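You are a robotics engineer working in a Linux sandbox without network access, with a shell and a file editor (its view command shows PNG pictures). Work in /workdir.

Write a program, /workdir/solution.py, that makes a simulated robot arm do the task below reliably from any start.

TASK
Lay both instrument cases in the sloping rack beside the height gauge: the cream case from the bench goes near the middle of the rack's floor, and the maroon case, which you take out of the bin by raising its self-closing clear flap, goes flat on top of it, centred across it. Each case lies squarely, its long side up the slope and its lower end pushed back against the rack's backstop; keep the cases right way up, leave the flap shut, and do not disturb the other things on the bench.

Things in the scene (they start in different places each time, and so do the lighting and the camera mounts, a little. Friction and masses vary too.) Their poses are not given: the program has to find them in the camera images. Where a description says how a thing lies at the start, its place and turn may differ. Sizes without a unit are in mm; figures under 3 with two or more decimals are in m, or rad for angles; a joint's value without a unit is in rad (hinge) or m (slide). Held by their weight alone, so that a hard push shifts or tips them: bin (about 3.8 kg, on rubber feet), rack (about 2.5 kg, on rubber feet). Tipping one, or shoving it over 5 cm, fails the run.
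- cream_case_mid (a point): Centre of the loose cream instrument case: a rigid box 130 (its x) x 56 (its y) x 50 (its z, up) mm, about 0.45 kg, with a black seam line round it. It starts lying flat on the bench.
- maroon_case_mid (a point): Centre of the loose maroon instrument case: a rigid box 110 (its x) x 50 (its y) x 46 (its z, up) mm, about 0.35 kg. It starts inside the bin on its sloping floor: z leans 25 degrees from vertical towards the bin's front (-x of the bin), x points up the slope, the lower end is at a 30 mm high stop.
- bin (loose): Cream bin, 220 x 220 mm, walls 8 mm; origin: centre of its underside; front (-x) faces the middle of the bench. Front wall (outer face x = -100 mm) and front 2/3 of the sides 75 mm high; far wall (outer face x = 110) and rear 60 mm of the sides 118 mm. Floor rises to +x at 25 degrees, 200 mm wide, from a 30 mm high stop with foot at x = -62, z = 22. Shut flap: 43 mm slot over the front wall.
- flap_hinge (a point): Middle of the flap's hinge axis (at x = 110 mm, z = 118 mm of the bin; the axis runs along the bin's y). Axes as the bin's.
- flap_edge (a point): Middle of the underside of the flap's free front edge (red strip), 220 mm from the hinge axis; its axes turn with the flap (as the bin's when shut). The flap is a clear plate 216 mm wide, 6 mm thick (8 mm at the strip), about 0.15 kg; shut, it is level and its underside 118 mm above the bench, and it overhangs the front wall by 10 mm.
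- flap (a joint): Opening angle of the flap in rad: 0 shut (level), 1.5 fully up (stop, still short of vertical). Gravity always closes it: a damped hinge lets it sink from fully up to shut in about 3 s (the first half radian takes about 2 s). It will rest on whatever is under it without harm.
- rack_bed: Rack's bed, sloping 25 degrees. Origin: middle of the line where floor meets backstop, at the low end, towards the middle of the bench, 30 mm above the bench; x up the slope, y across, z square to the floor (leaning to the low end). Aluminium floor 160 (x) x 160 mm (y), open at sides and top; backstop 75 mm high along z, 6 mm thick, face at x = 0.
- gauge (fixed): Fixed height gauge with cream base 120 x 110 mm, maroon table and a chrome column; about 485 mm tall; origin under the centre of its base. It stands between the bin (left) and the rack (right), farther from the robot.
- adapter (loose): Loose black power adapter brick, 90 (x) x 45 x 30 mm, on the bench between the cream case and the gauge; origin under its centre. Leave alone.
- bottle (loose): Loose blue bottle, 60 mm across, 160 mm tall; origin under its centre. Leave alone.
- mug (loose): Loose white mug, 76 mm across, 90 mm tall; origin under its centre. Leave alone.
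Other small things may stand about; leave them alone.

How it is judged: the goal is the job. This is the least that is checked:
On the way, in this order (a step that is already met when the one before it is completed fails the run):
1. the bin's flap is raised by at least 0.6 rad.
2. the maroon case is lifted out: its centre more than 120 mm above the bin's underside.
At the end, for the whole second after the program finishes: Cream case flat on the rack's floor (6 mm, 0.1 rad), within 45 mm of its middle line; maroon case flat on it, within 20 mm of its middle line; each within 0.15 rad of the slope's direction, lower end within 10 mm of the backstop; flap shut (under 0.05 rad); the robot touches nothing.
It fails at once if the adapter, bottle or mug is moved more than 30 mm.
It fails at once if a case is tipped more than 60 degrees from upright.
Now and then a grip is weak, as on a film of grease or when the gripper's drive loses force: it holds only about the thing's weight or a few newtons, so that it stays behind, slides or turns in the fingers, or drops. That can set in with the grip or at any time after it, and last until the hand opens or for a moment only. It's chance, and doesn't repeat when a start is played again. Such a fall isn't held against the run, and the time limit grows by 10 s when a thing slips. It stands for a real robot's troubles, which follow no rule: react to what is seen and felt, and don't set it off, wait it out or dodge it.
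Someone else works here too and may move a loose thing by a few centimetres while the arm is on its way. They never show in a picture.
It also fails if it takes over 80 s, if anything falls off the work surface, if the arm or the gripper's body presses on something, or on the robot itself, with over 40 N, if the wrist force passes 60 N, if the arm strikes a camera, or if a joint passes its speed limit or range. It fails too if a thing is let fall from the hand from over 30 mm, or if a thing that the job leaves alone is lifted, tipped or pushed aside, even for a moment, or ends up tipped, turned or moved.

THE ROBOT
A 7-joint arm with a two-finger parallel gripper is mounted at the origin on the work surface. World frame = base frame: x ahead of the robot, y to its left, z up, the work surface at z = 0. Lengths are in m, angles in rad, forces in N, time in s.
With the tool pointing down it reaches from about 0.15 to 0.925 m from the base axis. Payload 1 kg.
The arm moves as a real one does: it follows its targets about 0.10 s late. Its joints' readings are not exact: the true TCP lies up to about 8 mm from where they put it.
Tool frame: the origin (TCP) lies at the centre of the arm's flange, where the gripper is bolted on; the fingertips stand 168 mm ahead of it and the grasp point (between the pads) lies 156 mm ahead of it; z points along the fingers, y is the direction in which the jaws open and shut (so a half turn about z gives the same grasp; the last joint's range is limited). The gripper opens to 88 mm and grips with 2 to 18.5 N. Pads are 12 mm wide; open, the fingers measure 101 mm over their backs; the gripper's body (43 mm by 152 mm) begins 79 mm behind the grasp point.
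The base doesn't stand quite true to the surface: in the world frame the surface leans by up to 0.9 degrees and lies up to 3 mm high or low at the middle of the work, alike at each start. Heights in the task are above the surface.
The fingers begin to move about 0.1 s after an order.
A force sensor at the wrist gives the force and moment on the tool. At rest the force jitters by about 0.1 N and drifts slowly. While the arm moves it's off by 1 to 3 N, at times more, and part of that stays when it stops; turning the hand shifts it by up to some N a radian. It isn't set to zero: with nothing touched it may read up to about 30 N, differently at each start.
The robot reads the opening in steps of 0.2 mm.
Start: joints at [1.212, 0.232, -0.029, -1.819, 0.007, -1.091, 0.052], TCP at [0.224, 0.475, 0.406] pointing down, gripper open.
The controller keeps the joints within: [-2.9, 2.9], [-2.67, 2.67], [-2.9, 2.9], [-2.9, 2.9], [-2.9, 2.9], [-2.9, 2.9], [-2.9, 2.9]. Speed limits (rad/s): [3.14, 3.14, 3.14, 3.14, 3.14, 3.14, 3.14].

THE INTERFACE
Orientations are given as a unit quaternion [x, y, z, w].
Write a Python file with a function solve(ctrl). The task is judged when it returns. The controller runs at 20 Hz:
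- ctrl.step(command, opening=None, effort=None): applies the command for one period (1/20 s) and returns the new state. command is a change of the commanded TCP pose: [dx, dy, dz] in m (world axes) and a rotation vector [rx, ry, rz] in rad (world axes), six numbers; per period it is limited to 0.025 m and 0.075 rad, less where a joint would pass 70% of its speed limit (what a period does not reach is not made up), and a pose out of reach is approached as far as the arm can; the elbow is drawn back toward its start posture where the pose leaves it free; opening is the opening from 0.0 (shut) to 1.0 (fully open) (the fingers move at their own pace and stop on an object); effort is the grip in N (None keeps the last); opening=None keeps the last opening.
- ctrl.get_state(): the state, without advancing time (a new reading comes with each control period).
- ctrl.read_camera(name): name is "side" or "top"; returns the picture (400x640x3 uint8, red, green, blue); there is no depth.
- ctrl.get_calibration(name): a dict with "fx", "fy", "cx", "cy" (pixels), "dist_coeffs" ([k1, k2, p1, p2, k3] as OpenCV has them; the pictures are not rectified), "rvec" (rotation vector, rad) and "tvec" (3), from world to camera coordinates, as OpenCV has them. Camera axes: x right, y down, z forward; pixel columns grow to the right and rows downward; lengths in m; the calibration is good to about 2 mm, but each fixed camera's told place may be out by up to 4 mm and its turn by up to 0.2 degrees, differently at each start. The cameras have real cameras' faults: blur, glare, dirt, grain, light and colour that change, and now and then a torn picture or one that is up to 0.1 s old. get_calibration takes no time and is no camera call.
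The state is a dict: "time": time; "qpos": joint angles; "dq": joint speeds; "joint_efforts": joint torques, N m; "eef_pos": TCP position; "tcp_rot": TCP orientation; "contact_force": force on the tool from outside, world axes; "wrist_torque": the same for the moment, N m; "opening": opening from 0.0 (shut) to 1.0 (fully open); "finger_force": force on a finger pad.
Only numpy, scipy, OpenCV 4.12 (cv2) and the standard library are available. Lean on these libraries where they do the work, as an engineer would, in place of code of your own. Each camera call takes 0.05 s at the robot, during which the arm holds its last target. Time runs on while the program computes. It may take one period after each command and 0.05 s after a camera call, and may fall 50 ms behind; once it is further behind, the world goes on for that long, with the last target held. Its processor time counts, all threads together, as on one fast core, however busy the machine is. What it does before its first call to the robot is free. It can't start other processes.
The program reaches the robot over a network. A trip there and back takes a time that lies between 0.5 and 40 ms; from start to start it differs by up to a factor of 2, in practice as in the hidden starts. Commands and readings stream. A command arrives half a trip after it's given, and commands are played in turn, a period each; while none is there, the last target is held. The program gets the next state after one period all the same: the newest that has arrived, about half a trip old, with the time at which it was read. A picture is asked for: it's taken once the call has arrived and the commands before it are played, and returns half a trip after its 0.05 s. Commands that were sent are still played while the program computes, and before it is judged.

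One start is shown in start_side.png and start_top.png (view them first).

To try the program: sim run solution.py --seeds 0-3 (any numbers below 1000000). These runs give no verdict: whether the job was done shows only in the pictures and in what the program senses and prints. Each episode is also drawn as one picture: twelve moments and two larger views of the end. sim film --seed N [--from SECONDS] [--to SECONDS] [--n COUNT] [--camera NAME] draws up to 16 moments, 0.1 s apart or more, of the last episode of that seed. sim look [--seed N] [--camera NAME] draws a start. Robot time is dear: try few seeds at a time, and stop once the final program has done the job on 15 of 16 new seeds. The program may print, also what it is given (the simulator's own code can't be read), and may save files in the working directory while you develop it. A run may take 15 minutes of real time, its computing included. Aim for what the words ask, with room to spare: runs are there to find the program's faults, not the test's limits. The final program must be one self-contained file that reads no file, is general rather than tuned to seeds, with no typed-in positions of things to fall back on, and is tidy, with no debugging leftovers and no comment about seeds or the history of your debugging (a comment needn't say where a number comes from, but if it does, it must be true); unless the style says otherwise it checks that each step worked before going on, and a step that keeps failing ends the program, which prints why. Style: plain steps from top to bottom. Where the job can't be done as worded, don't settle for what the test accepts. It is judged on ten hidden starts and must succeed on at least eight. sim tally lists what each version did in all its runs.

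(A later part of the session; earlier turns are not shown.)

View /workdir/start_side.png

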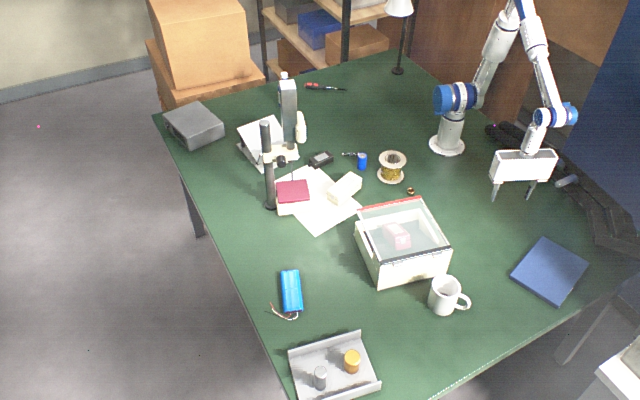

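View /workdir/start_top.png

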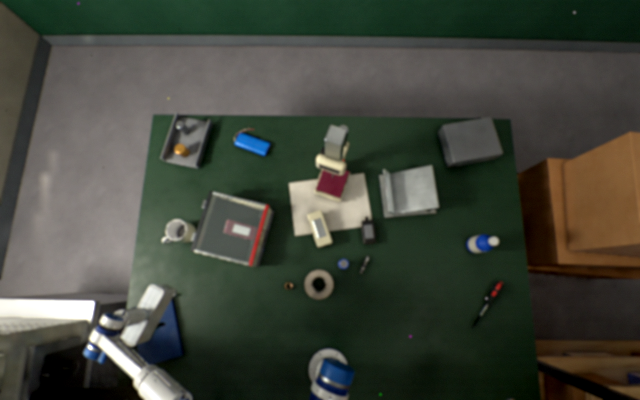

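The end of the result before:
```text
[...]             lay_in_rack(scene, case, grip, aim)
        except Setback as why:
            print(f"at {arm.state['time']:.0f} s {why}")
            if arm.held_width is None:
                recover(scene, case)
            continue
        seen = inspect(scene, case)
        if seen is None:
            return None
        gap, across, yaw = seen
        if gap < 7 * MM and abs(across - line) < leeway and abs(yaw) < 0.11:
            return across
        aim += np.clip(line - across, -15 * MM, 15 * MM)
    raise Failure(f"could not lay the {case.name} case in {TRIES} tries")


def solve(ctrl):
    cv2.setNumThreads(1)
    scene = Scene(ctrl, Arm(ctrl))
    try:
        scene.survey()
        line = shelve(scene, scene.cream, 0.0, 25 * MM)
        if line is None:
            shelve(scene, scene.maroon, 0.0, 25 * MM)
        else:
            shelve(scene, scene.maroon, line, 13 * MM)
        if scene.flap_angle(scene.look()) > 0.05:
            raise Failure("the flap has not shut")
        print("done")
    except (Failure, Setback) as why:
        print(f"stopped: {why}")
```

```bash
cd /workdir && cat -n solution.py | sed -n 1,520p
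```

```bash
cd /workdir && cat -n solution.py | sed -n '520,$p'; sim tally
```

```text
     1	"""Lay the cream case in the sloping rack, then the maroon case from the bin on top of it.
     2	
     3	Things are found by matching edge models against both cameras. Each case is set down and
     4	pushed to the backstop by feel, and the result is checked in the pictures.
     5	
     6	Frames are 4x4 matrices. A hand pose is [x, y, z, yaw, tilt] of the grasp point, with the jaws
     7	level; its frame has z up towards the wrist. Models are written in mm, the rest in m and rad.
     8	"""
     9	import copy
    10	from collections import deque
    11	from itertools import product
    12	
    13	import cv2
    14	import numpy as np
    15	from scipy.interpolate import PchipInterpolator
    16	from scipy.spatial.transform import Rotation
    17	
    18	MM = 1e-3
    19	PERIOD = 0.05
    20	SLOPE = np.radians(25)       # of the bin's floor and of the rack's bed
    21	GRASP_DEPTH = 156 * MM       # flange to grasp point
    22	TIP_DEPTH = 12 * MM          # grasp point to fingertips
    23	WRIST_DEPTH = 275 * MM       # grasp point to wrist joint
    24	FULL_OPENING = 88 * MM
    25	GRIP_FORCE = 18.5
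    26	TRAVEL_HEIGHT = 0.19         # of the grasp point: a held case clears the rack and the clutter
    27	LANDING = 24 * MM, 36 * MM   # up the slope and above its place: where a case starts to feel its way
    28	SWEEP_ANGLE = 1.3            # how far the flap is swept up before its angle is measured
    29	LEFT, RIGHT = 1, -1
    30	TRIES = 4
    31	
    32	
    33	class Setback(Exception):
    34	    """A step did not work and may be tried again."""
    35	
    36	
    37	class Failure(Exception):
    38	    """The job cannot go on."""
    39	
    40	
    41	# ------------------------------------------------------------------ geometry
    42	
    43	def frame(x=0.0, y=0.0, z=0.0, yaw=0.0, tilt=0.0):
    44	    """Frame turned by yaw about the vertical, with its x axis then raised by tilt."""
    45	    T = np.eye(4)
    46	    T[:3, :3] = Rotation.from_euler("ZY", [yaw, -tilt]).as_matrix()
    47	    T[:3, 3] = x, y, z
    48	    return T
    49	
    50	
    51	def pose_of(T):
    52	    """The [x, y, z, yaw, tilt] nearest to a frame."""
    53	    return np.r_[T[:3, 3], np.arctan2(-T[0, 1], T[1, 1]), np.arcsin(T[2, 0])]
    54	
    55	
    56	def apply(T, points):
    57	    return np.asarray(points) @ T[:3, :3].T + T[:3, 3]
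    58	
    59	
    60	def relative(base, T):
    61	    return np.linalg.inv(base) @ T
    62	
    63	
    64	def wrap(angle, period=2 * np.pi):
    65	    return (angle + period / 2) % period - period / 2
    66	
    67	
    68	def moved(pose, shift):
    69	    return np.r_[pose[:3] + shift, pose[3:]]
    70	
    71	
    72	def at_height(pose, z):
    73	    return np.r_[pose[:2], z, pose[3:]]
    74	
    75	
    76	def corners(xs, ys, zs):
    77	    return np.array([(x, y, z) for x in xs for y in ys for z in zs]) * MM
    78	
    79	
    80	def box_distance(points, T, *limits):
    81	    """Signed distance of points from a box whose x, y and z limits are in mm of frame T."""
    82	    limits = np.array(limits) * MM
    83	    excess = np.abs(apply(np.linalg.inv(T), points) - limits.mean(1)) - np.ptp(limits, axis=1) / 2
    84	    return np.linalg.norm(np.maximum(excess, 0), axis=1) + np.minimum(excess.max(1), 0)
    85	
    86	
    87	BED = frame(z=30 * MM, tilt=SLOPE)                     # in the rack's frame, which is on the bench
    88	BIN_FLOOR = frame(-62 * MM, 0, 22 * MM, tilt=SLOPE)    # in the bin's frame, from the stop's foot
    89	HINGE = frame(110 * MM, 0, 118 * MM)                   # in the bin's frame
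    90	HAND_BODY = (-21.5, 21.5), (-76, 76), (79, 149)        # in the hand's frame
    91	FLANGE = frame(z=GRASP_DEPTH) @ np.diag([1.0, -1, -1, 1])
    92	
    93	
    94	# ------------------------------------------------------------------ edge models
    95	
    96	class Model:
    97	    """Points along a thing's edges. An edge counts where it is an outline: `face` is turned to
    98	    the camera and `other` is not. `cues` weigh how much brighter, yellower and redder the thing
    99	    is than what lies beyond the edge. `pale` points must not look like the bare bench."""
   100	
   101	    def __init__(self):
   102	        self.rows = np.empty((0, 15))
   103	        self.pale = np.empty((0, 3))
   104	
   105	    def edge(self, a, b, face, other=None, cues=(1, 0, 0)):
   106	        """Seen from outside, the face lies to the left of a -> b."""
   107	        a, b, face = np.array(a, float), np.array(b, float), np.array(face, float)
   108	        length = np.linalg.norm(b - a)
   109	        count = max(3, round(length / 12))
   110	        rest = np.r_[(b - a) / length, face, -face if other is None else other,
   111	                     np.array(cues) * length / count / 100]
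   112	        rows = [np.r_[(a + (i + 0.5) / count * (b - a)) * MM, rest] for i in range(count)]
   113	        self.rows = np.vstack([self.rows, rows])
   114	
   115	    def patch(self, half_x, half_y, z, cues):
   116	        ring = [(sx * half_x, sy * half_y, z) for sx, sy in ((-1, -1), (1, -1), (1, 1), (-1, 1))]
   117	        for i in range(4):
   118	            self.edge(ring[i - 1], ring[i], (0, 0, 1), cues=cues)
   119	
   120	    def box(self, xs, ys, zs, cues):
   121	        limits = np.array([xs, ys, zs], float)
   122	        middle, half = limits.mean(1), np.ptp(limits, axis=1) / 2
   123	        normals = np.vstack([np.eye(3), -np.eye(3)])
   124	        for face in normals:
   125	            for other in normals:
   126	                if face @ other == 0:
   127	                    centre, along = middle + (face + other) * half, np.cross(face, other) * half
   128	                    self.edge(centre - along, centre + along, face, other, cues)
   129	
   130	
   131	def hand_model():
   132	    model = Model()
   133	    model.box(*HAND_BODY, (1, 0, 0))
   134	    return model
   135	
   136	
   137	def strip_model():
   138	    """The flap's red strip, in the hinge's frame."""
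   139	    model = Model()
   140	    model.box((-220, -204), (-108, 108), (0, 8), (0, 0, 1))
   141	    return model
   142	
   143	
   144	def bin_model():
   145	    model = Model()
   146	    model.box((-110, -94), (-108, 108), (118, 126), (0, 0, 1))
   147	    model.edge((110, -110, 0), (110, 110, 0), (1, 0, 0))
   148	    model.edge((110, 110, 0), (110, 110, 118), (1, 0, 0), (0, 1, 0))
   149	    model.edge((110, -110, 118), (110, -110, 0), (1, 0, 0), (0, -1, 0))
   150	    model.edge((110, 110, 0), (-100, 110, 0), (0, 1, 0))
   151	    model.edge((-100, -110, 0), (110, -110, 0), (0, -1, 0))
   152	    model.edge((95, 109, 124), (-94, 109, 124), (0, 0, 1), (0, 1, 0), (0.5, 0, 0))
   153	    model.edge((-94, -109, 124), (95, -109, 124), (0, 0, 1), (0, -1, 0), (0.5, 0, 0))
   154	    return model
   155	
   156	
   157	def rack_model():
   158	    def bed(x, y, z):
   159	        return apply(BED, np.array([x, y, z]) * MM) / MM
   160	
   161	    model, up = Model(), BED[:3, 2]
   162	    model.edge(bed(30, -80, 0), bed(160, -80, 0), up)
   163	    model.edge(bed(160, -80, 0), bed(160, 80, 0), up)
   164	    model.edge(bed(160, 80, 0), bed(30, 80, 0), up)
   165	    model.edge(bed(-3, -80, 0), bed(-3, -80, 75), (-1, 0, 0))
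   166	    model.edge(bed(-6, 80, 75), bed(-6, -80, 75), up, cues=(0.5, 0, 0))
   167	    model.edge((60, 85, 4), (-41, 85, 4), (0, 0, 1))        # base plate
   168	    model.edge((-41, 85, 4), (-41, -85, 4), (0, 0, 1))
   169	    model.edge((-41, -85, 4), (-5, -85, 4), (0, 0, 1))
   170	    model.pale = apply(BED, corners((70, 110, 145), (-68, -50, 50, 68), (0,)))
   171	    return model
   172	
   173	
   174	def gauge_model():
   175	    """The gauge's maroon table."""
   176	    model = Model()
   177	    model.patch(52, 48, 58, (0, 0, 1))
   178	    return model
   179	
   180	
   181	class Case:
   182	    """A case's size and looks, and the frame of its centre as last seen."""
   183	
   184	    def __init__(self, name, size, mass, level, outline_cues, label, label_cues):
   185	        self.name, self.weight = name, 9.81 * mass
   186	        self.level = level * MM    # of its underside over the rack's floor, once in place
   187	        self.length, self.width, self.height = np.array(size) * MM
   188	        self.limits = [(-s / 2, s / 2) for s in size]
   189	        self.model = Model()
   190	        self.model.box(*self.limits, outline_cues)
   191	        self.model.patch(label[0] / 2, label[1] / 2, size[2] / 2, label_cues)
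   192	        self.frame = None
   193	
   194	
   195	HAND, STRIP, BIN, RACK, GAUGE = hand_model(), strip_model(), bin_model(), rack_model(), gauge_model()
   196	
   197	
   198	# ------------------------------------------------------------------ pictures and matching
   199	
   200	class Camera:
   201	    """A pinhole camera for the undistorted part of the picture that shows the work."""
   202	
   203	    def __init__(self, name, calibration):
   204	        c = calibration
   205	        K = np.array([[c["fx"], 0, c["cx"]], [0, c["fy"], c["cy"]], [0, 0, 1]])
   206	        R = cv2.Rodrigues(np.asarray(c["rvec"], float))[0]
   207	        self.name, self.focal = name, c["fx"]
   208	        self.centre = -R.T @ np.asarray(c["tvec"], float)
   209	        self.matrix = K @ R
   210	        work = self.project(corners((150, 850), (-550, 550), (0, 350)))
   211	        low, high = (np.clip(p, 0, (640, 400)).astype(int) for p in (work.min(0), work.max(0)))
   212	        cropped = K.copy()
   213	        cropped[:2, 2] -= low
   214	        self.matrix = cropped @ R
   215	        self.maps = cv2.initUndistortRectifyMap(K, np.asarray(c["dist_coeffs"], float), None,
   216	                                                cropped, tuple(high - low), cv2.CV_32FC1)
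   217	
   218	    def project(self, points):
   219	        h = (points - self.centre) @ self.matrix.T
   220	        return h[:, :2] / h[:, 2:]
   221	
   222	    def scale(self, point):
   223	        """Pixels per metre at a point."""
   224	        return self.focal / np.linalg.norm(point - self.centre)
   225	
   226	    def sample(self, image, points, shifts):
   227	        """The image's values at the points, one row for each shift of them."""
   228	        a = ((points - self.centre) @ self.matrix.T).astype(np.float32)
   229	        b = (shifts @ self.matrix.T).astype(np.float32)
   230	        u, v, w = (b[:, i:i + 1] + a[:, i] for i in range(3))
   231	        return cv2.remap(image, u / w, v / w, cv2.INTER_LINEAR)
   232	
   233	
   234	class View:
   235	    """Averaged pictures as gradient images, scaled so that any clear edge peaks near 1."""
   236	
   237	    def __init__(self, camera, pictures):
   238	        self.camera = camera
   239	        rgb = np.mean([cv2.remap(p, *camera.maps, cv2.INTER_LINEAR) for p in pictures], 0,
   240	                      dtype=np.float32)
   241	        r, g, b = cv2.split(cv2.GaussianBlur(rgb, (0, 0), 0.6))
   242	        grey = (r + g + b) / 3
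   243	        bench = float(np.median(grey[::4, ::4]))
   244	        bright = grey / (bench + 50) - 0.35 * np.log(275 - grey)    # stretches the highlights
   245	        yellow = (r + g - 2 * b) / (grey + 25)
   246	        red = 2 * (r - g) / (grey + 25)
   247	        self.gradients = []
   248	        for channel, noise in ((bright, 0.02), (yellow, 0.015), (red, 0.03)):
   249	            dx, dy = (cv2.Scharr(channel, -1, *order, scale=1 / 32) for order in ((1, 0), (0, 1)))
   250	            peak = cv2.dilate(cv2.magnitude(dx, dy), np.ones((3, 3)))
   251	            peak = cv2.GaussianBlur(peak, (0, 0), 0.7) + noise
   252	            self.gradients.append(cv2.merge([dx / peak, dy / peak]))
   253	        dark = 1.6 - 4 * (grey - bench) / min(256 - bench, 2.5 * bench)
   254	        green = 3 * red / min(float(np.median(red[::4, ::4])), -0.08) - 1.3
   255	        self.bare = np.clip(np.maximum(dark, green), 0, 1)    # 1 where it looks like the bench
   256	
   257	    def without(self, shapes):
   258	        """A copy that gives no evidence behind the shapes, each the hull of (points, radius)."""
   259	        seen = np.ones(self.bare.shape, np.float32)
   260	        for points, radius in shapes:
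   261	            hull = cv2.convexHull(np.round(self.camera.project(points)).astype(np.int32))
   262	            cv2.fillConvexPoly(seen, hull, 0)
   263	            cv2.polylines(seen, [hull], True, 0, int(2 * radius * self.camera.scale(points[-1])) + 3)
   264	        view = copy.copy(self)
   265	        both = cv2.merge([seen, seen])
   266	        view.gradients = [gradient * both for gradient in self.gradients]
   267	        view.bare = self.bare * seen
   268	        return view
   269	
   270	
   271	def hide(views, shapes):
   272	    return [view.without(shapes) for view in views]
   273	
   274	
   275	def score(views, model, T, shifts=np.zeros((1, 3))):
   276	    """Evidence for the model at frame T plus each shift; 100 mm of clear edge gives about 0.7."""
   277	    total = np.zeros(len(shifts))
   278	    R, origin = T[:3, :3], T[:3, 3]
   279	    point, along, face, other, cues = np.split(model.rows, 5, axis=1)
   280	    for view in views:
   281	        camera = view.camera
   282	        eye = (camera.centre - origin) @ R - point
   283	        shown = ((face * eye).sum(1) > 0) & ((other * eye).sum(1) <= 0)
   284	        points = apply(T, point[shown])
   285	        tangent = camera.project(points + MM * along[shown] @ R.T) - camera.project(points)
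   286	        length = np.linalg.norm(tangent, axis=1, keepdims=True) + 1e-9
   287	        weights = cues[shown] * np.minimum(1, length / (MM * camera.scale(origin)))
   288	        for gradient, weight in zip(view.gradients, weights.T):
   289	            used = weight != 0
   290	            if used.any():
   291	                tx, ty = ((tangent / length)[used].T * np.sign(weight[used])).astype(np.float32)
   292	                gx, gy = cv2.split(camera.sample(gradient, points[used], shifts))
   293	                match = np.maximum(gx * ty - gy * tx - 1.5 * np.abs(gx * tx + gy * ty), 0)
   294	                total += np.einsum("ij,j", match, np.abs(weight[used]).astype(np.float32))
   295	        if len(model.pale):
   296	            bare = camera.sample(view.bare, apply(T, model.pale), shifts)
   297	            total -= 0.5 * np.abs(weights).sum() * bare.mean(1)
   298	    return total
   299	
   300	
   301	def steps(reach, step):
   302	    count = int(reach / step + 1e-6)
   303	    return step * np.arange(-count, count + 1)
   304	
   305	
   306	def grid(reach_x, reach_y, reach_z, step):
   307	    axes = [steps(reach, step) for reach in (reach_x, reach_y, reach_z)]
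   308	    return np.stack(np.meshgrid(*axes), -1).reshape(-1, 3)
   309	
   310	
   311	def scan(views, model, T, offsets, yaws):
   312	    shifts = offsets @ T[:3, :3].T
   313	    return np.array([score(views, model, T @ frame(yaw=yaw), shifts) for yaw in yaws])
   314	
   315	
   316	def refine(views, model, T, step=3 * MM, turn=0.04):
   317	    """Best (score, frame) near T, sliding and turning in T's own plane."""
   318	    for _ in range(3):
   319	        offsets, yaws = grid(2 * step, 2 * step, 0, step), turn * np.arange(-2, 3)
   320	        scores = scan(views, model, T, offsets, yaws)
   321	        i, j = np.unravel_index(scores.argmax(), scores.shape)
   322	        T = T @ frame(*offsets[j], yaws[i])
   323	        step, turn = step / 2.5, turn / 2.5
   324	    return scores.max(), T
   325	
   326	
   327	def search(views, model, T, reach_x, reach_y, reach_yaw, turn=0.1, free=None):
   328	    """Best (score, frame) in a window of T's plane; `free` tells which places are possible."""
   329	    offsets, yaws = grid(reach_x, reach_y, 0, 6 * MM), steps(reach_yaw, turn)
   330	    if free is not None:
   331	        offsets = offsets[free(apply(T, offsets))]
   332	    scores = scan(views, model, T, offsets, yaws)
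   333	    found = []
   334	    for _ in range(4):
   335	        i, j = np.unravel_index(scores.argmax(), scores.shape)
   336	        found.append(refine(views, model, T @ frame(*offsets[j], yaws[i]), turn=turn / 2.5))
   337	        near = np.linalg.norm(offsets - offsets[j], axis=1) < 15 * MM
   338	        scores[np.ix_(np.abs(yaws - yaws[i]) < 0.3, near)] = -np.inf
   339	    return max(found, key=lambda match: match[0])
   340	
   341	
   342	def follow(views, model, T, margin=0.3):
   343	    """Where a thing last known at T is now, and whether the evidence says that it has moved."""
   344	    stayed = refine(views, model, T, step=1.5 * MM, turn=0.01)[0]
   345	    best, found = search(views, model, T, 54 * MM, 54 * MM, 0.48, turn=0.08)
   346	    return (found, True) if best > stayed + margin else (T, False)
   347	
   348	
   349	# ------------------------------------------------------------------ the arm
   350	
   351	SHOULDER_HEIGHT, UPPER_ARM, FOREARM = 0.2298, 0.5207, 0.4585
   352	LINKS = [(0, 0, 0), (0, 0, SHOULDER_HEIGHT), (0, 0.0644, UPPER_ARM), (0, 0, 0),
   353	         (0, -0.0603, FOREARM), (0, 0, 0), (0, -0.0351, 0.1192)]
   354	AXES = np.array([(0, 0, 1), (0, 1, 0), (0, 0, 1), (0, -1, 0), (0, 0, 1), (0, -1, 0), (0, 0, 1)], float)
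   355	
   356	
   357	def joint_frames(angles):
   358	    frames = [np.eye(4)]
   359	    for link, axis, angle in zip(LINKS, AXES, angles):
   360	        joint = np.eye(4)
   361	        joint[:3, :3], joint[:3, 3] = cv2.Rodrigues(axis * angle)[0], link
   362	        frames.append(frames[-1] @ joint)
   363	    return frames[1:]
   364	
   365	
   366	def wrist_of(T):
   367	    """For a hand at frame T and the elbow up: the wrist joint's place, the forearm's direction,
   368	    and the wrist joint's axis, along which its motor sticks out."""
   369	    wrist = apply(T, (0, 0, WRIST_DEPTH))
   370	    out, rise = np.linalg.norm(wrist[:2]), wrist[2] - SHOULDER_HEIGHT
   371	    span = np.hypot(out, rise)
   372	    bend = np.arccos(min(1, (span ** 2 + FOREARM ** 2 - UPPER_ARM ** 2) / (2 * span * FOREARM)))
   373	    pitch = np.arctan2(rise, out) - bend
   374	    forearm = np.r_[wrist[:2] / out * np.cos(pitch), np.sin(pitch)]
   375	    axis = np.cross(T[:3, 2], forearm)
   376	    return wrist, forearm, axis / np.linalg.norm(axis)
   377	
   378	
   379	def last_joint(T):
   380	    x, y, _ = wrist_of(T)[2] @ T[:3, :3]
   381	    return np.arctan2(-x, y)
   382	
   383	
   384	def wrist_bend(T):
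   385	    """The sine of the angle between forearm and hand; the arm is singular where it is zero."""
   386	    return np.linalg.norm(np.cross(T[:3, 2], wrist_of(T)[1]))
   387	
   388	
   389	def unwound(T):
   390	    """The pose of a hand frame, with the yaw that the last joint reaches within its range."""
   391	    pose = pose_of(T)
   392	    rough = np.arctan2(pose[1], pose[0]) - last_joint(T)
   393	    pose[3] = rough + wrap(pose[3] - rough)
   394	    return pose
   395	
   396	
   397	class Arm:
   398	    """Smooth, force-guarded moves. Poses are where the cameras see the hand, which is `offset`
   399	    away from where the joint readings put it."""
   400	
   401	    def __init__(self, ctrl):
   402	        self.ctrl = ctrl
   403	        self.state = ctrl.get_state()
   404	        self.offset = np.zeros(3)
   405	        self.sent = self.measured()
   406	        self.pose = pose_of(self.sent)
   407	        self.forces = deque([self.state["contact_force"]], maxlen=4)
   408	        self.jaw_target = FULL_OPENING
   409	        self.held_width = None
   410	
   411	    def measured(self):
   412	        T = np.eye(4)
   413	        T[:3, :3] = Rotation.from_quat(self.state["tcp_rot"]).as_matrix()
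   414	        T[:3, 3] = self.state["eef_pos"] + self.offset
   415	        return T @ np.linalg.inv(FLANGE)
   416	
   417	    def gap(self):
   418	        return self.state["opening"] * FULL_OPENING
   419	
   420	    def correct(self, offset):
   421	        """Take a new hand-eye offset and carry on from where the arm, at rest, really is."""
   422	        self.offset = offset
   423	        self.sent = self.measured()
   424	        pose = pose_of(self.sent)
   425	        pose[3] = self.pose[3] + wrap(pose[3] - self.pose[3])
   426	        self.pose = pose
   427	
   428	    def command(self, pose):
   429	        old, new = self.sent @ FLANGE, frame(*pose) @ FLANGE
   430	        turn = Rotation.from_matrix(new[:3, :3] @ old[:3, :3].T).as_rotvec()
   431	        return np.r_[new[:3, 3] - old[:3, 3], turn]
   432	
   433	    def strain(self, pose):
   434	        """How large a step to the pose is, as a share of what the controller safely follows."""
   435	        command, joints = self.command(pose), joint_frames(self.state["qpos"])
   436	        axes = np.array([joint[:3, :3] @ axis for joint, axis in zip(joints, AXES)])
   437	        levers = np.array([joints[-1][:3, 3] - joint[:3, 3] for joint in joints])
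   438	        speeds = np.linalg.pinv(np.c_[np.cross(axes, levers), axes].T) @ command / PERIOD
   439	        return max(np.abs(speeds).max() / 1.6, np.linalg.norm(command[:3]) / 0.022,
   440	                   np.linalg.norm(command[3:]) / 0.068)
   441	
   442	    def step(self, pose):
   443	        self.state = self.ctrl.step(self.command(pose), opening=self.jaw_target / FULL_OPENING,
   444	                                    effort=GRIP_FORCE)
   445	        self.pose, self.sent = pose, frame(*pose)
   446	        self.forces.append(self.state["contact_force"])
   447	        if self.held_width is not None and self.gap() < self.held_width - 6 * MM:
   448	            self.held_width = None
   449	            raise Setback("the case slipped out of the fingers")
   450	
   451	    def wait(self, seconds):
   452	        for _ in range(round(seconds / PERIOD)):
   453	            self.step(self.pose)
   454	
   455	    def jaws(self, gap, wait=0.0):
   456	        self.jaw_target, self.held_width = gap, None
   457	        self.wait(wait)
   458	
   459	    def move(self, *waypoints, speed=0.3, limit=15.0):
   460	        """Pass smoothly through the poses; stop if the force changes by more than the limit."""
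   461	        path, times = [self.pose], [0.0]
   462	        for pose in waypoints:
   463	            change = pose - path[-1]
   464	            flange = (frame(*pose) - frame(*path[-1])) @ FLANGE[:, 3]
   465	            travel = max(np.linalg.norm(change[:3]), np.linalg.norm(flange))
   466	            duration = max(travel / speed, np.linalg.norm(change[3:]) / 1.0)
   467	            if duration > 1e-3:
   468	                path.append(pose)
   469	                times.append(times[-1] + duration)
   470	        if len(path) == 1:
   471	            return
   472	        curve = PchipInterpolator(times, path)
   473	        pace = np.convolve(np.ones(int(np.ceil(times[-1] / PERIOD))), np.hanning(9)[:-1])
   474	        schedule = times[-1] * np.cumsum(pace) / pace.sum()
   475	
   476	        def pose_at(tick):
   477	            return curve(np.interp(tick, np.arange(len(schedule)), schedule))
   478	
   479	        rest, tick = np.mean(self.forces, 0), 0.0
   480	        while tick < len(schedule) - 1:
   481	            tick += 1 / np.clip(self.strain(pose_at(tick + 1)), 1, 5)
   482	            self.step(pose_at(tick))
   483	            if min(np.linalg.norm(f - rest) for f in list(self.forces)[-2:]) > limit:
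   484	                self.stop()
   485	                raise Setback("the hand ran into something")
   486	
   487	    def stop(self):
   488	        """Drop the part of the motion that the lagging arm has not made yet."""
   489	        self.step(np.r_[self.measured()[:3, 3], self.pose[3:]])
   490	
   491	    def touch(self, shift, force, speed=0.02):
   492	        """Creep along a shift until something pushes back with that force; returns the push."""
   493	        distance = np.linalg.norm(shift)
   494	        count = int(np.ceil(distance / speed / PERIOD))
   495	        rest = np.mean(self.forces, 0)
   496	        for i in range(count + 3):    # the last periods let the arm catch up
   497	            self.step(moved(self.pose, shift / count * (i < count)))
   498	            push = (rest - self.forces[-1]) @ shift / distance
   499	            if push > force:
   500	                self.stop()
   501	                break
   502	        return push
   503	
   504	    def load(self):
   505	        """Force and moment on the wrist, averaged at rest."""
   506	        readings = []
   507	        for _ in range(4):
   508	            self.step(self.pose)
   509	            readings.append(np.r_[self.state["contact_force"], self.state["wrist_torque"]])
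   510	        return np.mean(readings[1:], 0)
   511	
   512	    def link_shapes(self):
   513	        """Hulls round the arm's links, for hiding them in the pictures."""
   514	        joints = joint_frames(self.state["qpos"])
   515	        forearm = apply(joints[3], [(0, -0.06, 0), (0, -0.06, 0.28), (0, -0.06, 0.46)])
   516	        wrist = apply(joints[5], [(0, 0.03, 0), (0, -0.035, 0), (0, -0.035, 0.11)])
   517	        return [(forearm[:2], 0.045), (forearm[1:], 0.03), (wrist[:2], 0.036), (wrist[1:], 0.026)]
   518	
   519	    def hand_shapes(self):
   520	        T, half = self.measured(), self.gap() / 2 / MM + 4
```

```text
   520	        T, half = self.measured(), self.gap() / 2 / MM + 4
   521	        fingers = [(apply(T, corners((0,), (y,), (-12, 79))), 6 * MM) for y in (-half, half)]
   522	        return fingers + [(apply(T, corners(*HAND_BODY)), 3 * MM)]
   523	
   524	
   525	# ------------------------------------------------------------------ what is known of the scene
   526	
   527	class Scene:
   528	    def __init__(self, ctrl, arm):
   529	        self.ctrl, self.arm = ctrl, arm
   530	        self.cameras = [Camera(name, ctrl.get_calibration(name)) for name in ("top", "side")]
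   531	        self.cream = Case("cream", (130, 56, 50), 0.45, 0, (0.7, 0.5, 0), (70, 30), (-1.2, -0.7, 0))
   532	        self.cream.model.pale = np.vstack([corners((-55, -42, 42, 55), (-18, 0, 18), (25,)),
   533	                                           corners((-25, 0, 25), (-21, 21), (25,))])
   534	        self.maroon = Case("maroon", (110, 50, 46), 0.35, 50, (0, 0, 1), (64, 30), (0.5, 0, -0.7))
   535	        self.bin = self.rack = self.gauge = None
   536	
   537	    def look(self, count=3, find_hand=False):
   538	        """Views with the robot hidden; they can also give the hand-eye offset at this pose."""
   539	        arm = self.arm
   540	        arm.wait(0.2)
   541	        views = [View(camera, [self.ctrl.read_camera(camera.name) for _ in range(count)])
   542	                 for camera in self.cameras]
   543	        arm.wait(PERIOD)
   544	        views = hide(views, arm.link_shapes())
   545	        offset = np.zeros(3)
   546	        arm.correct(offset)
   547	        if find_hand:
   548	            for reach, step in ((12 * MM, 3 * MM), (2 * MM, 1 * MM)):
   549	                shifts = offset + grid(reach, reach, reach, step)
   550	                scores = score(views, HAND, arm.measured(), shifts)
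   551	                offset = shifts[np.argmax(scores - 1500 * (shifts ** 2).sum(1))]
   552	            arm.correct(offset)
   553	        return hide(views, arm.hand_shapes())
   554	
   555	    def survey(self):
   556	        """Find everything, and shift the cameras so that they agree with each other."""
   557	        views = self.look(6)
   558	        left, right = frame(0.52, 0.28, yaw=np.pi / 2), frame(0.52, -0.24, yaw=-np.pi / 2)
   559	        self.bin = required("bin", search(views, BIN, left, 0.2, 0.2, 0.6, turn=0.06), 4.0)
   560	        self.rack = required("rack", search(views, RACK, right, 0.22, 0.22, 0.6, turn=0.06), 2.0)
   561	        self.gauge = required("gauge", search(views, GAUGE, frame(0.7), 0.15, 0.22, 0.7), 1.5)
   562	        places = [[refine([view], model, T, 4 * MM, 0.005)[1][:3, 3] for view in views]
   563	                  for model, T in ((BIN, self.bin), (RACK, self.rack), (GAUGE, self.gauge))]
   564	        mismatch = np.median([side - top for top, side in places], 0)
   565	        self.cameras[0].centre += 0.4 * mismatch
   566	        self.cameras[1].centre -= 0.6 * mismatch
   567	        self.bin = refine(views, BIN, self.bin, turn=0.01)[1]
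   568	        self.rack = refine(views, RACK, self.rack, turn=0.01)[1]
   569	        between = self.on_bench(views, self.cream, (self.bin + self.rack)[:2, 3] / 2, (0.2, 0.26))
   570	        self.cream.frame = required("cream case", between, 1.2)
   571	        self.maroon.frame = required("maroon case", self.in_bin(views, self.maroon, 0.4), 1.5)
   572	
   573	    def on_bench(self, views, case, around, reach):
   574	        def free(points):
   575	            return np.min([box_distance(points, *box) for box in self.footprints()], 0) > 20 * MM
   576	
   577	        middle = frame(*around[:2], case.height / 2)
   578	        return search(self.uncluttered(views), case.model, middle, *reach, 1.6, free=free)
   579	
   580	    def in_bin(self, views, case, reach_yaw):
   581	        floor = self.bin @ BIN_FLOOR @ frame(70 * MM, 0, case.height / 2)
   582	        return search(views, case.model, floor, 42 * MM, 78 * MM, reach_yaw)
   583	
   584	    def in_rack(self, views, case, level):
   585	        def free(points):
   586	            if case is self.cream:
   587	                return np.full(len(points), True)
   588	            from_cream = box_distance(points, self.cream.frame, *self.cream.limits[:2], (-99, 99))
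   589	            return from_cream < 0 if level else from_cream > 20 * MM
   590	
   591	        floor = self.rack @ BED @ frame(80 * MM, 0, level + case.height / 2)
   592	        return search(self.uncluttered(views), case.model, floor, 48 * MM, 78 * MM, 1.6, free=free)
   593	
   594	    def uncluttered(self, views):
   595	        """The views without the gauge, the bin and the rack's outline, whose pale edges could pass
   596	        for a case's. The slot under the flap can be seen through."""
   597	        boxes = self.gauge_boxes() + [(self.bin, (-100, 110), (-110, 110), (0, 75)),
   598	                                      (self.bin, (-108, -96), (-108, 108), (119, 125)),
   599	                                      (self.bin, (50, 110), (-110, 110), (0, 126)),
   600	                                      (self.rack @ BED, (-6, -3), (-80, 80), (0, 75))]
   601	        shapes = [(apply(T, corners(*limits)), 0) for T, *limits in boxes]
   602	        outline = apply(self.rack, RACK.rows[:, :3])
   603	        return hide(views, shapes + [(point[None], 6 * MM) for point in outline])
   604	
   605	    def follow_rack(self, views):
   606	        rack, has_moved = follow(views, RACK, self.rack)
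   607	        if has_moved:
   608	            print("the rack has been moved")
   609	            if self.over_rack(self.cream.frame[:, 3]):
   610	                self.cream.frame = rack @ relative(self.rack, self.cream.frame)
   611	            self.rack = rack
   612	
   613	    def flap_angle(self, views):
   614	        angles = np.arange(0, 1.56, 0.015)
   615	        scores = [score(views, STRIP, self.bin @ HINGE @ frame(tilt=-a))[0] for a in angles]
   616	        return angles[np.argmax(scores)]
   617	
   618	    def footprints(self):
   619	        return [(self.bin, (-100, 110), (-110, 110), (0, 126)),
   620	                (self.rack, (-41, 160), (-85, 85), (0, 30)),
   621	                (self.gauge, (-60, 60), (-55, 55), (0, 58))]
   622	
   623	    def gauge_boxes(self):
   624	        return [(self.gauge, (-60, 60), (-55, 55), (0, 58)),         # base
   625	                (self.gauge, (58, 95), (-18, 18), (0, 350)),         # column
   626	                (self.gauge, (-25, 95), (-27, 27), (212, 255)),      # bracket
   627	                (self.gauge, (20, 55), (-55, 55), (215, 250)),       # its knob
   628	                (self.gauge, (-45, -15), (-47, 47), (285, 378)),     # dial
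   629	                (self.gauge, (-24, 24), (-24, 24), (255, 485))]      # probe's housing
   630	
   631	    def bin_boxes(self):
   632	        return [(self.bin, (-110, 120), (-110, 110), (0, 126))]
   633	
   634	    def rack_boxes(self):
   635	        return [(self.rack @ BED, (-6, 0), (-80, 80), (0, 75)),
   636	                (self.rack @ BED, (0, 160), (-80, 80), (-30, 0))]
   637	
   638	    def over_rack(self, point):
   639	        return box_distance(point[None, :3], self.rack, (0, 145), (-80, 80), (0, 300))[0] < 0
   640	
   641	    def inside_bin(self, point):
   642	        return box_distance(point[None, :3], self.bin, (-100, 110), (-110, 110), (0, 118))[0] < 0
   643	
   644	
   645	def required(name, match, least):
   646	    if match[0] < least:
   647	        raise Failure(f"cannot find the {name} in the pictures")
   648	    return match[1]
   649	
   650	
   651	# ------------------------------------------------------------------ planning
   652	
   653	def clearance(T, boxes):
   654	    """Least distance of the hand at frame T, and of the wrist that goes with it, from the boxes."""
   655	    wrist, forearm, motor = wrist_of(T)
   656	    body = corners(HAND_BODY[0], np.linspace(-76, 76, 9), (79, 115, 149))
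   657	    parts = [(apply(T, body), 0), (apply(T, corners((0,), (-43, 43), (-8, 20, 50))), 7 * MM),
   658	             (apply(T, corners((0,), (0,), (180, 220))), 22 * MM),
   659	             (wrist + np.outer((0.015, 0.06), motor), 36 * MM),
   660	             (wrist + 0.035 * motor - np.outer((0.06, 0.12), forearm), 25 * MM)]
   661	    points = np.vstack([p for p, _ in parts])
   662	    radii = np.concatenate([np.full(len(p), radius) for p, radius in parts])
   663	    return min((box_distance(points, *box) - radii).min() for box in boxes)
   664	
   665	
   666	def seat(scene, case, across):
   667	    """The frame of the case's centre when it lies in the rack, that far from the middle line."""
   668	    return scene.rack @ BED @ frame(case.length / 2, across, case.level + case.height / 2)
   669	
   670	
   671	def plan_grasp(scene, case):
   672	    """Choose how the hand leans along the case, how high it grips and which end goes up the
   673	    slope, so that it has room both here and at the rack.
   674	    Returns the hand's pose and the case's frame in the hand."""
   675	    from_bin = scene.inside_bin(case.frame[:, 3])
   676	    gauge = scene.gauge_boxes()
   677	    boxes = gauge if from_bin else gauge + scene.bin_boxes() + scene.rack_boxes()
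   678	    lying, target = frame(*pose_of(case.frame)), seat(scene, case, 0)
   679	    options = []
   680	    for lean, height in product(np.radians([0, -7, 7, -15, 15, -25, 25]), (6 * MM, 14 * MM)):
   681	        hand = lying @ frame(z=height, tilt=lean)
   682	        if from_bin and hand[:3, 2] @ scene.bin[:3, 0] > -0.28 and lean:
   683	            continue    # an upright wrist would be in the flap's way
   684	        here = min(clearance(frame(*z * lying[:3, 2]) @ hand, boxes) for z in (0, 0.05, 0.1))
   685	        for end in (0, np.pi):
   686	            held = relative(hand, lying @ frame(yaw=end))
   687	            there = min(clearance(frame(z=rise) @ target @ frame(x, 0, z) @ np.linalg.inv(held), gauge)
   688	                        for x, z, rise in ((0, 0, 0), (0, 0, 0.06), (*LANDING, 0.03)))
   689	            for half_turn in (frame(), frame(yaw=np.pi)):
   690	                grip = relative(half_turn, held)
   691	                pick, place = hand @ half_turn, target @ np.linalg.inv(grip)
   692	                now, first, then = scene.arm.state["qpos"][6], last_joint(pick), last_joint(place)
   693	                # Reaching for the flap winds the last joint backwards, so that needs a head start.
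   694	                beyond = max(0, first - 2.5, (0 if from_bin else -2.5) - first, abs(then) - 2.5,
   695	                             0.25 - wrist_bend(pick), 0.25 - wrist_bend(place))
   696	                turning = abs(first - now) + abs(then - first)
   697	                room = (min(here, 20 * MM) + min(there, 30 * MM)) / MM
   698	                merit = room - 8 * abs(lean) - 0.4 * height / MM - turning - 100 * beyond
   699	                options.append((merit, unwound(pick), grip))
   700	    return max(options, key=lambda option: option[0])[1:]
   701	
   702	
   703	def under_flap(scene, pick, angle, radius, across, slant, tilt):
   704	    """Hand pose with the fingertips at that angle and radius round the hinge, pointing into the
   705	    bin. Of the two half turns it takes the one that leads on to the pose `pick`."""
   706	    tips = frame(-radius * np.cos(angle), across, radius * np.sin(angle), slant, tilt)
   707	    pose = pose_of(scene.bin @ HINGE @ tips @ frame(z=TIP_DEPTH))
   708	    if abs(wrap(pose[3] - pick[3])) > np.pi / 2:
   709	        pose[3:] = pose[3] + np.pi, -pose[4]
   710	    pose[3] = pick[3] + wrap(pose[3] - pick[3])
   711	    return pose
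   712	
   713	
   714	def plan_sweep(scene, pick):
   715	    """Poses that bring the shut fingers up to the slot, into it, and up with the flap into line
   716	    with the pose `pick`. The way in is chosen to keep clear of gauge, rack and the arm's base."""
   717	    grasp = relative(scene.bin, frame(*pick))
   718	    in_line = np.array([grasp[1, 3], 0, np.arcsin(-grasp[0, 2])])
   719	    cream = (scene.cream.frame, *scene.cream.limits)
   720	    boxes = scene.gauge_boxes() + scene.rack_boxes() + [cream]
   721	    options = []
   722	    for across, slant in product((0, 0.05, -0.05), (0, -0.25, -0.5, -0.75, 0.25)):
   723	        entry = np.array([across, slant, np.radians(62)])
   724	        inside = under_flap(scene, pick, -0.125, 205 * MM, *entry)
   725	        outside = moved(inside, scene.bin[:3, :3] @ (-0.055, -0.055 * np.tan(slant), 0))
   726	        sweep = [outside, inside]
   727	        for angle in np.linspace(0.1, SWEEP_ANGLE, 8):
   728	            # The fingers would jam if they slid under the flap while it is nearly shut.
   729	            radius = np.interp(angle, (0.15, 0.7), (205 * MM, 185 * MM))
   730	            share = np.interp(angle, (0.25, SWEEP_ANGLE), (0, 1))
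   731	            sweep.append(under_flap(scene, pick, angle, radius, *(entry + share * (in_line - entry))))
   732	        checked = [moved(outside, (0, 0, z)) for z in (0.04, 0.09)] + sweep
   733	        room = min(clearance(frame(*pose), boxes) for pose in checked)
   734	        reach = np.linalg.norm(apply(frame(*outside), (0, 0, WRIST_DEPTH))[:2])
   735	        merit = min(room, 35 * MM) + 0.2 * min(reach, 0.36) - 0.01 * abs(slant) - 0.02 * abs(across - in_line[0])
   736	        options.append((merit, sweep))
   737	    return max(options, key=lambda option: option[0])[1]
   738	
   739	
   740	def travel(scene, goal, speed=0.3):
   741	    """Go up, across on the robot's side of the gauge, and down to the goal."""
   742	    start = scene.arm.pose
   743	    near = scene.gauge[0, 3] - 0.2
   744	    route = [at_height(pose, max(pose[2], TRAVEL_HEIGHT)) for pose in (start, goal)]
   745	    if abs(goal[1] - start[1]) > 0.05:
   746	        route[1:1] = [np.r_[min(pose[0], near), pose[1:]] for pose in route]
   747	    scene.arm.move(*route, goal, speed=speed)
   748	
   749	
   750	def plan_exit(scene, lifted):
   751	    """The pose at which a case lifted in the bin is out from under the flap: straight out over
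   752	    the front wall, or towards the robot if the gauge is in the way."""
   753	    across = relative(scene.bin, frame(*lifted))[1, 3]
   754	    options = []
   755	    for angle in np.radians([1, 30, 60, 89]):
   756	        distance = min(0.115 / np.cos(angle), (0.19 - across) / np.sin(angle))
   757	        way = scene.bin[:3, :3] @ (-distance * np.cos(angle), distance * np.sin(angle), 0.01)
   758	        room = min(clearance(frame(*moved(lifted, share * way)), scene.gauge_boxes()) for share in (0.5, 1))
   759	        options.append((min(room, 45 * MM) - 0.001 * angle, moved(lifted, way)))
   760	    return max(options, key=lambda option: option[0])[1]
   761	
   762	
   763	def stand_back(scene, side):
   764	    """Take the hand, upright, to the left or right of the base, out of the way, and look."""
   765	    pose = np.array([0.33, 0.25 * side, 0.22, scene.arm.pose[3], 0])
   766	    heading = np.arctan2(pose[1], pose[0])
   767	    pose[3] = np.clip(pose[3], heading - 2.2, heading + 2.2)
   768	    travel(scene, pose)
   769	    return scene.look(5)
   770	
   771	
   772	# ------------------------------------------------------------------ the steps
   773	
   774	def close_on(arm, case):
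   775	    arm.jaws(0, wait=0.45)
   776	    if abs(arm.gap() - case.width) > 4 * MM:
   777	        raise Setback(f"the jaws closed to {arm.gap() / MM:.0f} mm, not on the {case.name} case")
   778	    arm.held_width = arm.gap()
   779	
   780	
   781	def grip_and_weigh(arm, case, grip, find_middle):
   782	    """Close the jaws and lift the case a little. Set it down and grip again if the grip is weak,
   783	    or if the case hangs from one end. Returns its frame in the hand."""
   784	    up, along = case.frame[:3, 2], (arm.sent @ grip)[:3, 0]
   785	    pick = arm.pose
   786	    for _ in range(TRIES):
   787	        empty = arm.load()
   788	        close_on(arm, case)
   789	        arm.move(moved(pick, 15 * MM * up), speed=0.06)
   790	        force, moment = np.split(arm.load() - empty, 2)
   791	        off_centre = 0.0
   792	        if -force[2] < 0.5 * case.weight or arm.state["finger_force"] < 0.9 * GRIP_FORCE:
   793	            print(f"the grip on the {case.name} case is weak")
   794	        else:
   795	            if find_middle:
   796	                lever, jaw_axis = (arm.sent @ grip - arm.sent @ FLANGE)[:3, 3], arm.sent[:3, 1]
   797	                off_centre = (moment - np.cross(lever, force)) @ jaw_axis / (np.cross(along, force) @ jaw_axis)
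   798	            if abs(off_centre) < 16 * MM:
   799	                return grip @ frame(x=off_centre)
   800	            print(f"the {case.name} case hangs from one end")
   801	        arm.touch(-15 * MM * up, 8, speed=0.03)
   802	        arm.jaws(case.width + 24 * MM, wait=0.4)
   803	        pick = moved(pick, np.clip(off_centre, -35 * MM, 35 * MM) * along)
   804	        arm.move(pick, speed=0.06, limit=6)
   805	    raise Setback(f"the {case.name} case does not come up")
   806	
   807	
   808	def pick_up(scene, case):
   809	    """Pick up a case that lies in the open; returns its frame in the hand."""
   810	    arm = scene.arm
   811	    arm.jaws(case.width + 24 * MM)
   812	
   813	    # Hover and look. If the case seems to have moved, get a clear view and come again.
   814	    confirmed = False
   815	    for _ in range(TRIES):
   816	        pick, grip = plan_grasp(scene, case)
   817	        up = case.frame[:3, 2]
   818	        travel(scene, moved(pick, 65 * MM * up))
   819	        views = scene.uncluttered(scene.look(find_hand=True))
   820	        if confirmed or not follow(views, case.model, case.frame)[1]:
   821	            break
   822	        views = scene.uncluttered(stand_back(scene, RIGHT if case.frame[1, 3] > -0.1 else LEFT))
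   823	        case.frame, has_moved = follow(views, case.model, case.frame)
   824	        confirmed = not has_moved
   825	        if has_moved:
   826	            print(f"the {case.name} case has been moved")
   827	    else:
   828	        raise Setback(f"the {case.name} case does not stay put")
   829	
   830	    arm.move(moved(pick, 42 * MM * up), speed=0.15)
   831	    arm.move(pick, speed=0.05, limit=5)
   832	    return grip_and_weigh(arm, case, grip, find_middle=True)
   833	
   834	
   835	def take_from_bin(scene, case):
   836	    """Raise the flap, grip the case before the flap has sunk, and draw it out.
   837	    Returns the case's frame in the hand."""
   838	    arm = scene.arm
   839	    arm.jaws(0)
   840	
   841	    # Come up to the slot and make sure that the bin is still there.
   842	    for _ in range(TRIES):
   843	        pick, grip = plan_grasp(scene, case)
   844	        outside, inside, *arc = plan_sweep(scene, pick)
   845	        travel(scene, outside)
   846	        scene.bin, has_moved = follow(scene.look(find_hand=True), BIN, scene.bin)
   847	        if not has_moved:
   848	            break
   849	        print("the bin has been moved")
   850	        case.frame = required(f"{case.name} case", scene.in_bin(scene.look(), case, 1.6), 1.0)
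   851	    else:
   852	        raise Setback("the bin does not stay put")
   853	
   854	    # Slip the fingers under the flap and sweep it up to just short of its stop.
   855	    arm.move(moved(inside, 0.55 * (outside - inside)[:3]), speed=0.12, limit=6)
   856	    arm.touch((inside - arm.pose)[:3], 2.5, speed=0.04)
   857	    arm.move(*arc, speed=0.22, limit=10)
   858	    arm.jaws(case.width + 28 * MM)
   859	    views = scene.look(find_hand=True)
   860	    angle = scene.flap_angle(views)
   861	    if angle < 1.1:
   862	        raise Setback("the flap did not come up")
   863	    case.frame, has_moved = follow(views, case.model, case.frame)
   864	    if has_moved:
   865	        print(f"the {case.name} case has been moved")
   866	        pick, grip = plan_grasp(scene, case)
   867	    onward = (scene.bin @ frame(tilt=-angle))[:3, 2]
   868	    arm.move(moved(arm.pose, onward * 185 * MM * np.clip(1.45 - angle, 0, 0.2)), speed=0.15, limit=6)
   869	
   870	    # Dive for the case; the flap sinks and comes to rest on the hand.
   871	    up = case.frame[:3, 2]
   872	    arm.move(moved(pick, 55 * MM * up), speed=0.33)
   873	    arm.move(pick, speed=0.07, limit=7)
   874	    grip_and_weigh(arm, case, grip, find_middle=False)    # the flap's push would falsify the moment
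   875	    lifted = moved(pick, 47 * MM * (up + (0, 0, 1)))
   876	    arm.move(lifted, speed=0.12)
   877	    arm.move(plan_exit(scene, lifted), speed=0.2)
   878	    return grip
   879	
   880	
   881	def lay_in_rack(scene, case, grip, aim):
   882	    """Feel for the floor, slide down to the backstop, press the case flat and let go."""
   883	    arm = scene.arm
   884	
   885	    def hand_at(x, z):
   886	        return unwound(seat(scene, case, aim) @ frame(x, 0, z) @ np.linalg.inv(grip))
   887	
   888	    # Hover and make sure that the rack is still there.
   889	    height = max(hand_at(*LANDING)[2] + 25 * MM, TRAVEL_HEIGHT)
   890	    travel(scene, at_height(hand_at(*LANDING), height), speed=0.25)
   891	    views = scene.look()
   892	    held = (apply(arm.measured() @ grip, corners(*case.limits)), 3 * MM)
   893	    scene.follow_rack(hide(views, [held]))
   894	    slope, up = (scene.rack @ BED)[:3, 0], (scene.rack @ BED)[:3, 2]
   895	    arm.move(at_height(hand_at(*LANDING), height), hand_at(*LANDING), speed=0.12, limit=10)
   896	
   897	    # If a push does not build up, the case is sliding in the fingers: grip it afresh.
   898	    for _ in range(TRIES):
   899	        arm.wait(0.2)
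   900	        landing = arm.touch(-52 * MM * up, 8, speed=0.025)
   901	        if landing < 2:
   902	            raise Setback("found no floor under the case")
   903	        firm = landing > 8
   904	        if firm:
   905	            arm.move(moved(arm.pose, 3 * MM * up))
   906	            arm.wait(0.15)
   907	            firm = arm.touch(-46 * MM * slope, 4.5, speed=0.025) > 4.5
   908	            firm &= arm.touch(-12 * MM * up, 6) > 6
   909	        arm.jaws(case.width + 24 * MM, wait=0.4)
   910	        if firm:
   911	            arm.move(moved(arm.pose, (0, 0, 60 * MM)), speed=0.15)
   912	            return
   913	        print(f"the {case.name} case slid in the fingers")
   914	        arm.move(hand_at(LANDING[0] / 2, 0), speed=0.1, limit=8)
   915	        close_on(arm, case)
   916	    raise Setback(f"could not push the {case.name} case home")
   917	
   918	
   919	def inspect(scene, case):
   920	    """Stand back and look at a case that was felt home. Returns its gap to the backstop, its
   921	    distance from the middle line and its turn, or None if glare hides it against the rack."""
   922	    views = stand_back(scene, LEFT)
   923	    scene.follow_rack(views)
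   924	    if case is scene.cream:
   925	        views = scene.uncluttered(views)
   926	    case.frame = seat(scene, case, 0)
   927	    strength, seen = refine(views, case.model, follow(views, case.model, case.frame, margin=0.4)[0])
   928	    if strength < 1.4:
   929	        print(f"{case.name} case: felt home, but too pale to see")
   930	        return None
   931	    gap, across, _, yaw, _ = pose_of(relative(case.frame, seen))
   932	    case.frame = seen
   933	    print(f"{case.name} case: {gap / MM:.0f} mm from the backstop, "
   934	          f"{across / MM:.0f} mm from the middle line, turned {yaw:.2f} rad")
   935	    return gap, across, yaw
   936	
   937	
   938	def recover(scene, case):
   939	    """After a setback with an empty hand: let go, back off and find the case again."""
   940	    arm = scene.arm
   941	    places = arm.pose, case.frame[:, 3]
   942	    if arm.gap() > 20 * MM:
   943	        arm.jaws(max(arm.gap(), case.width + 24 * MM), wait=0.3)
   944	    arm.move(moved(arm.pose, 50 * MM * arm.sent[:3, 2]), speed=0.15, limit=30)
   945	    views = stand_back(scene, RIGHT if arm.pose[1] > -0.1 else LEFT)
   946	    scene.bin = follow(views, BIN, scene.bin)[0]
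   947	    scene.follow_rack(views)
   948	    matches = [scene.on_bench(views, case, place, (0.16, 0.16)) for place in places]
   949	    matches.append(scene.in_rack(views, case, 0))
   950	    if case is scene.cream and scene.over_rack(places[0]):
   951	        # Glare may hide it there; failing a better match, it lies below where it was lost.
   952	        below = seat(scene, case, relative(scene.rack, frame(*places[0]))[1, 3])
   953	        matches.append((1.8, follow(scene.uncluttered(views), case.model, below)[0]))
   954	    if case is scene.maroon:
   955	        matches += [scene.in_bin(views, case, 1.6), scene.in_rack(views, case, case.level)]
   956	    case.frame = required(f"{case.name} case", max(matches, key=lambda match: match[0]), 1.2)
   957	
   958	
   959	def shelve(scene, case, line, leeway):
   960	    """Lay a case in the rack within `leeway` of a line up the slope, trying again after a
   961	    setback. Returns how far from the middle line it was seen to lie, or None."""
   962	    arm, grip, aim = scene.arm, None, 0.0    # both cases are aimed alike, so their errors cancel
   963	    for _ in range(TRIES):
   964	        try:
   965	            if arm.held_width is None:
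   966	                grip = take_from_bin(scene, case) if scene.inside_bin(case.frame[:, 3]) else pick_up(scene, case)
   967	            lay_in_rack(scene, case, grip, aim)
   968	        except Setback as why:
   969	            print(f"at {arm.state['time']:.0f} s {why}")
   970	            if arm.held_width is None:
   971	                recover(scene, case)
   972	            continue
   973	        seen = inspect(scene, case)
   974	        if seen is None:
   975	            return None
   976	        gap, across, yaw = seen
   977	        if gap < 7 * MM and abs(across - line) < leeway and abs(yaw) < 0.11:
   978	            return across
   979	        aim += np.clip(line - across, -15 * MM, 15 * MM)
   980	    raise Failure(f"could not lay the {case.name} case in {TRIES} tries")
   981	
   982	
   983	def solve(ctrl):
   984	    cv2.setNumThreads(1)
   985	    scene = Scene(ctrl, Arm(ctrl))
   986	    try:
   987	        scene.survey()
   988	        line = shelve(scene, scene.cream, 0.0, 25 * MM)
   989	        if line is None:
   990	            shelve(scene, scene.maroon, 0.0, 25 * MM)
   991	        else:
   992	            shelve(scene, scene.maroon, line, 13 * MM)
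   993	        if scene.flap_angle(scene.look()) > 0.05:
   994	            raise Failure("the flap has not shut")
   995	        print("done")
   996	    except (Failure, Setback) as why:
   997	        print(f"stopped: {why}")
versions 1-1: 2 runs
version 2, probe.py: 58 runs, on seeds 2-59; peak wrist force 0 N, highest fall 0 mm, largest shift of a thing to be left alone 0 mm
version 3, mv.py: 1 runs, on seeds 13; peak wrist force 0 N, highest fall 0 mm, largest shift of a thing to be left alone 0 mm
version 4, dbg.py: 1 runs, on seeds 13; peak wrist force 22 N, highest fall 0 mm, largest shift of a thing to be left alone 0 mm
version 5, dbg.py: 1 runs, on seeds 13; peak wrist force 12 N, highest fall 0 mm, largest shift of a thing to be left alone 0 mm
version 6, dbg.py: 1 runs, on seeds 13; peak wrist force 11 N, highest fall 0 mm, largest shift of a thing to be left alone 0 mm
version 7, dbg.py: 4 runs, on seeds 11,18,22,42; peak wrist force 20 N, highest fall 0 mm, largest shift of a thing to be left alone 0 mm
version 8, dbg.py: 4 runs, on seeds 9,11,18,22; peak wrist force 27 N, highest fall 0 mm, largest shift of a thing to be left alone 0 mm
version 9, dbg.py: 8 runs, on seeds 100-107; peak wrist force 17 N, highest fall 0 mm, largest shift of a thing to be left alone 0 mm
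version 10, dbg_110.py: 1 runs, on seeds 110; peak wrist force 6 N, highest fall 18 mm, largest shift of a thing to be left alone 17 mm
version 11, dbg_111.py: 1 runs, on seeds 111; peak wrist force 18 N, highest fall 0 mm, largest shift of a thing to be left alone 0 mm
version 12, dbg_112.py: 1 runs, on seeds 112; peak wrist force 13 N, highest fall 0 mm, largest shift of a thing to be left alone 0 mm
version 13, dbg_113.py: 1 runs, on seeds 113; peak wrist force 18 N, highest fall 0 mm, largest shift of a thing to be left alone 0 mm
The program as it stands hasn't run.
```

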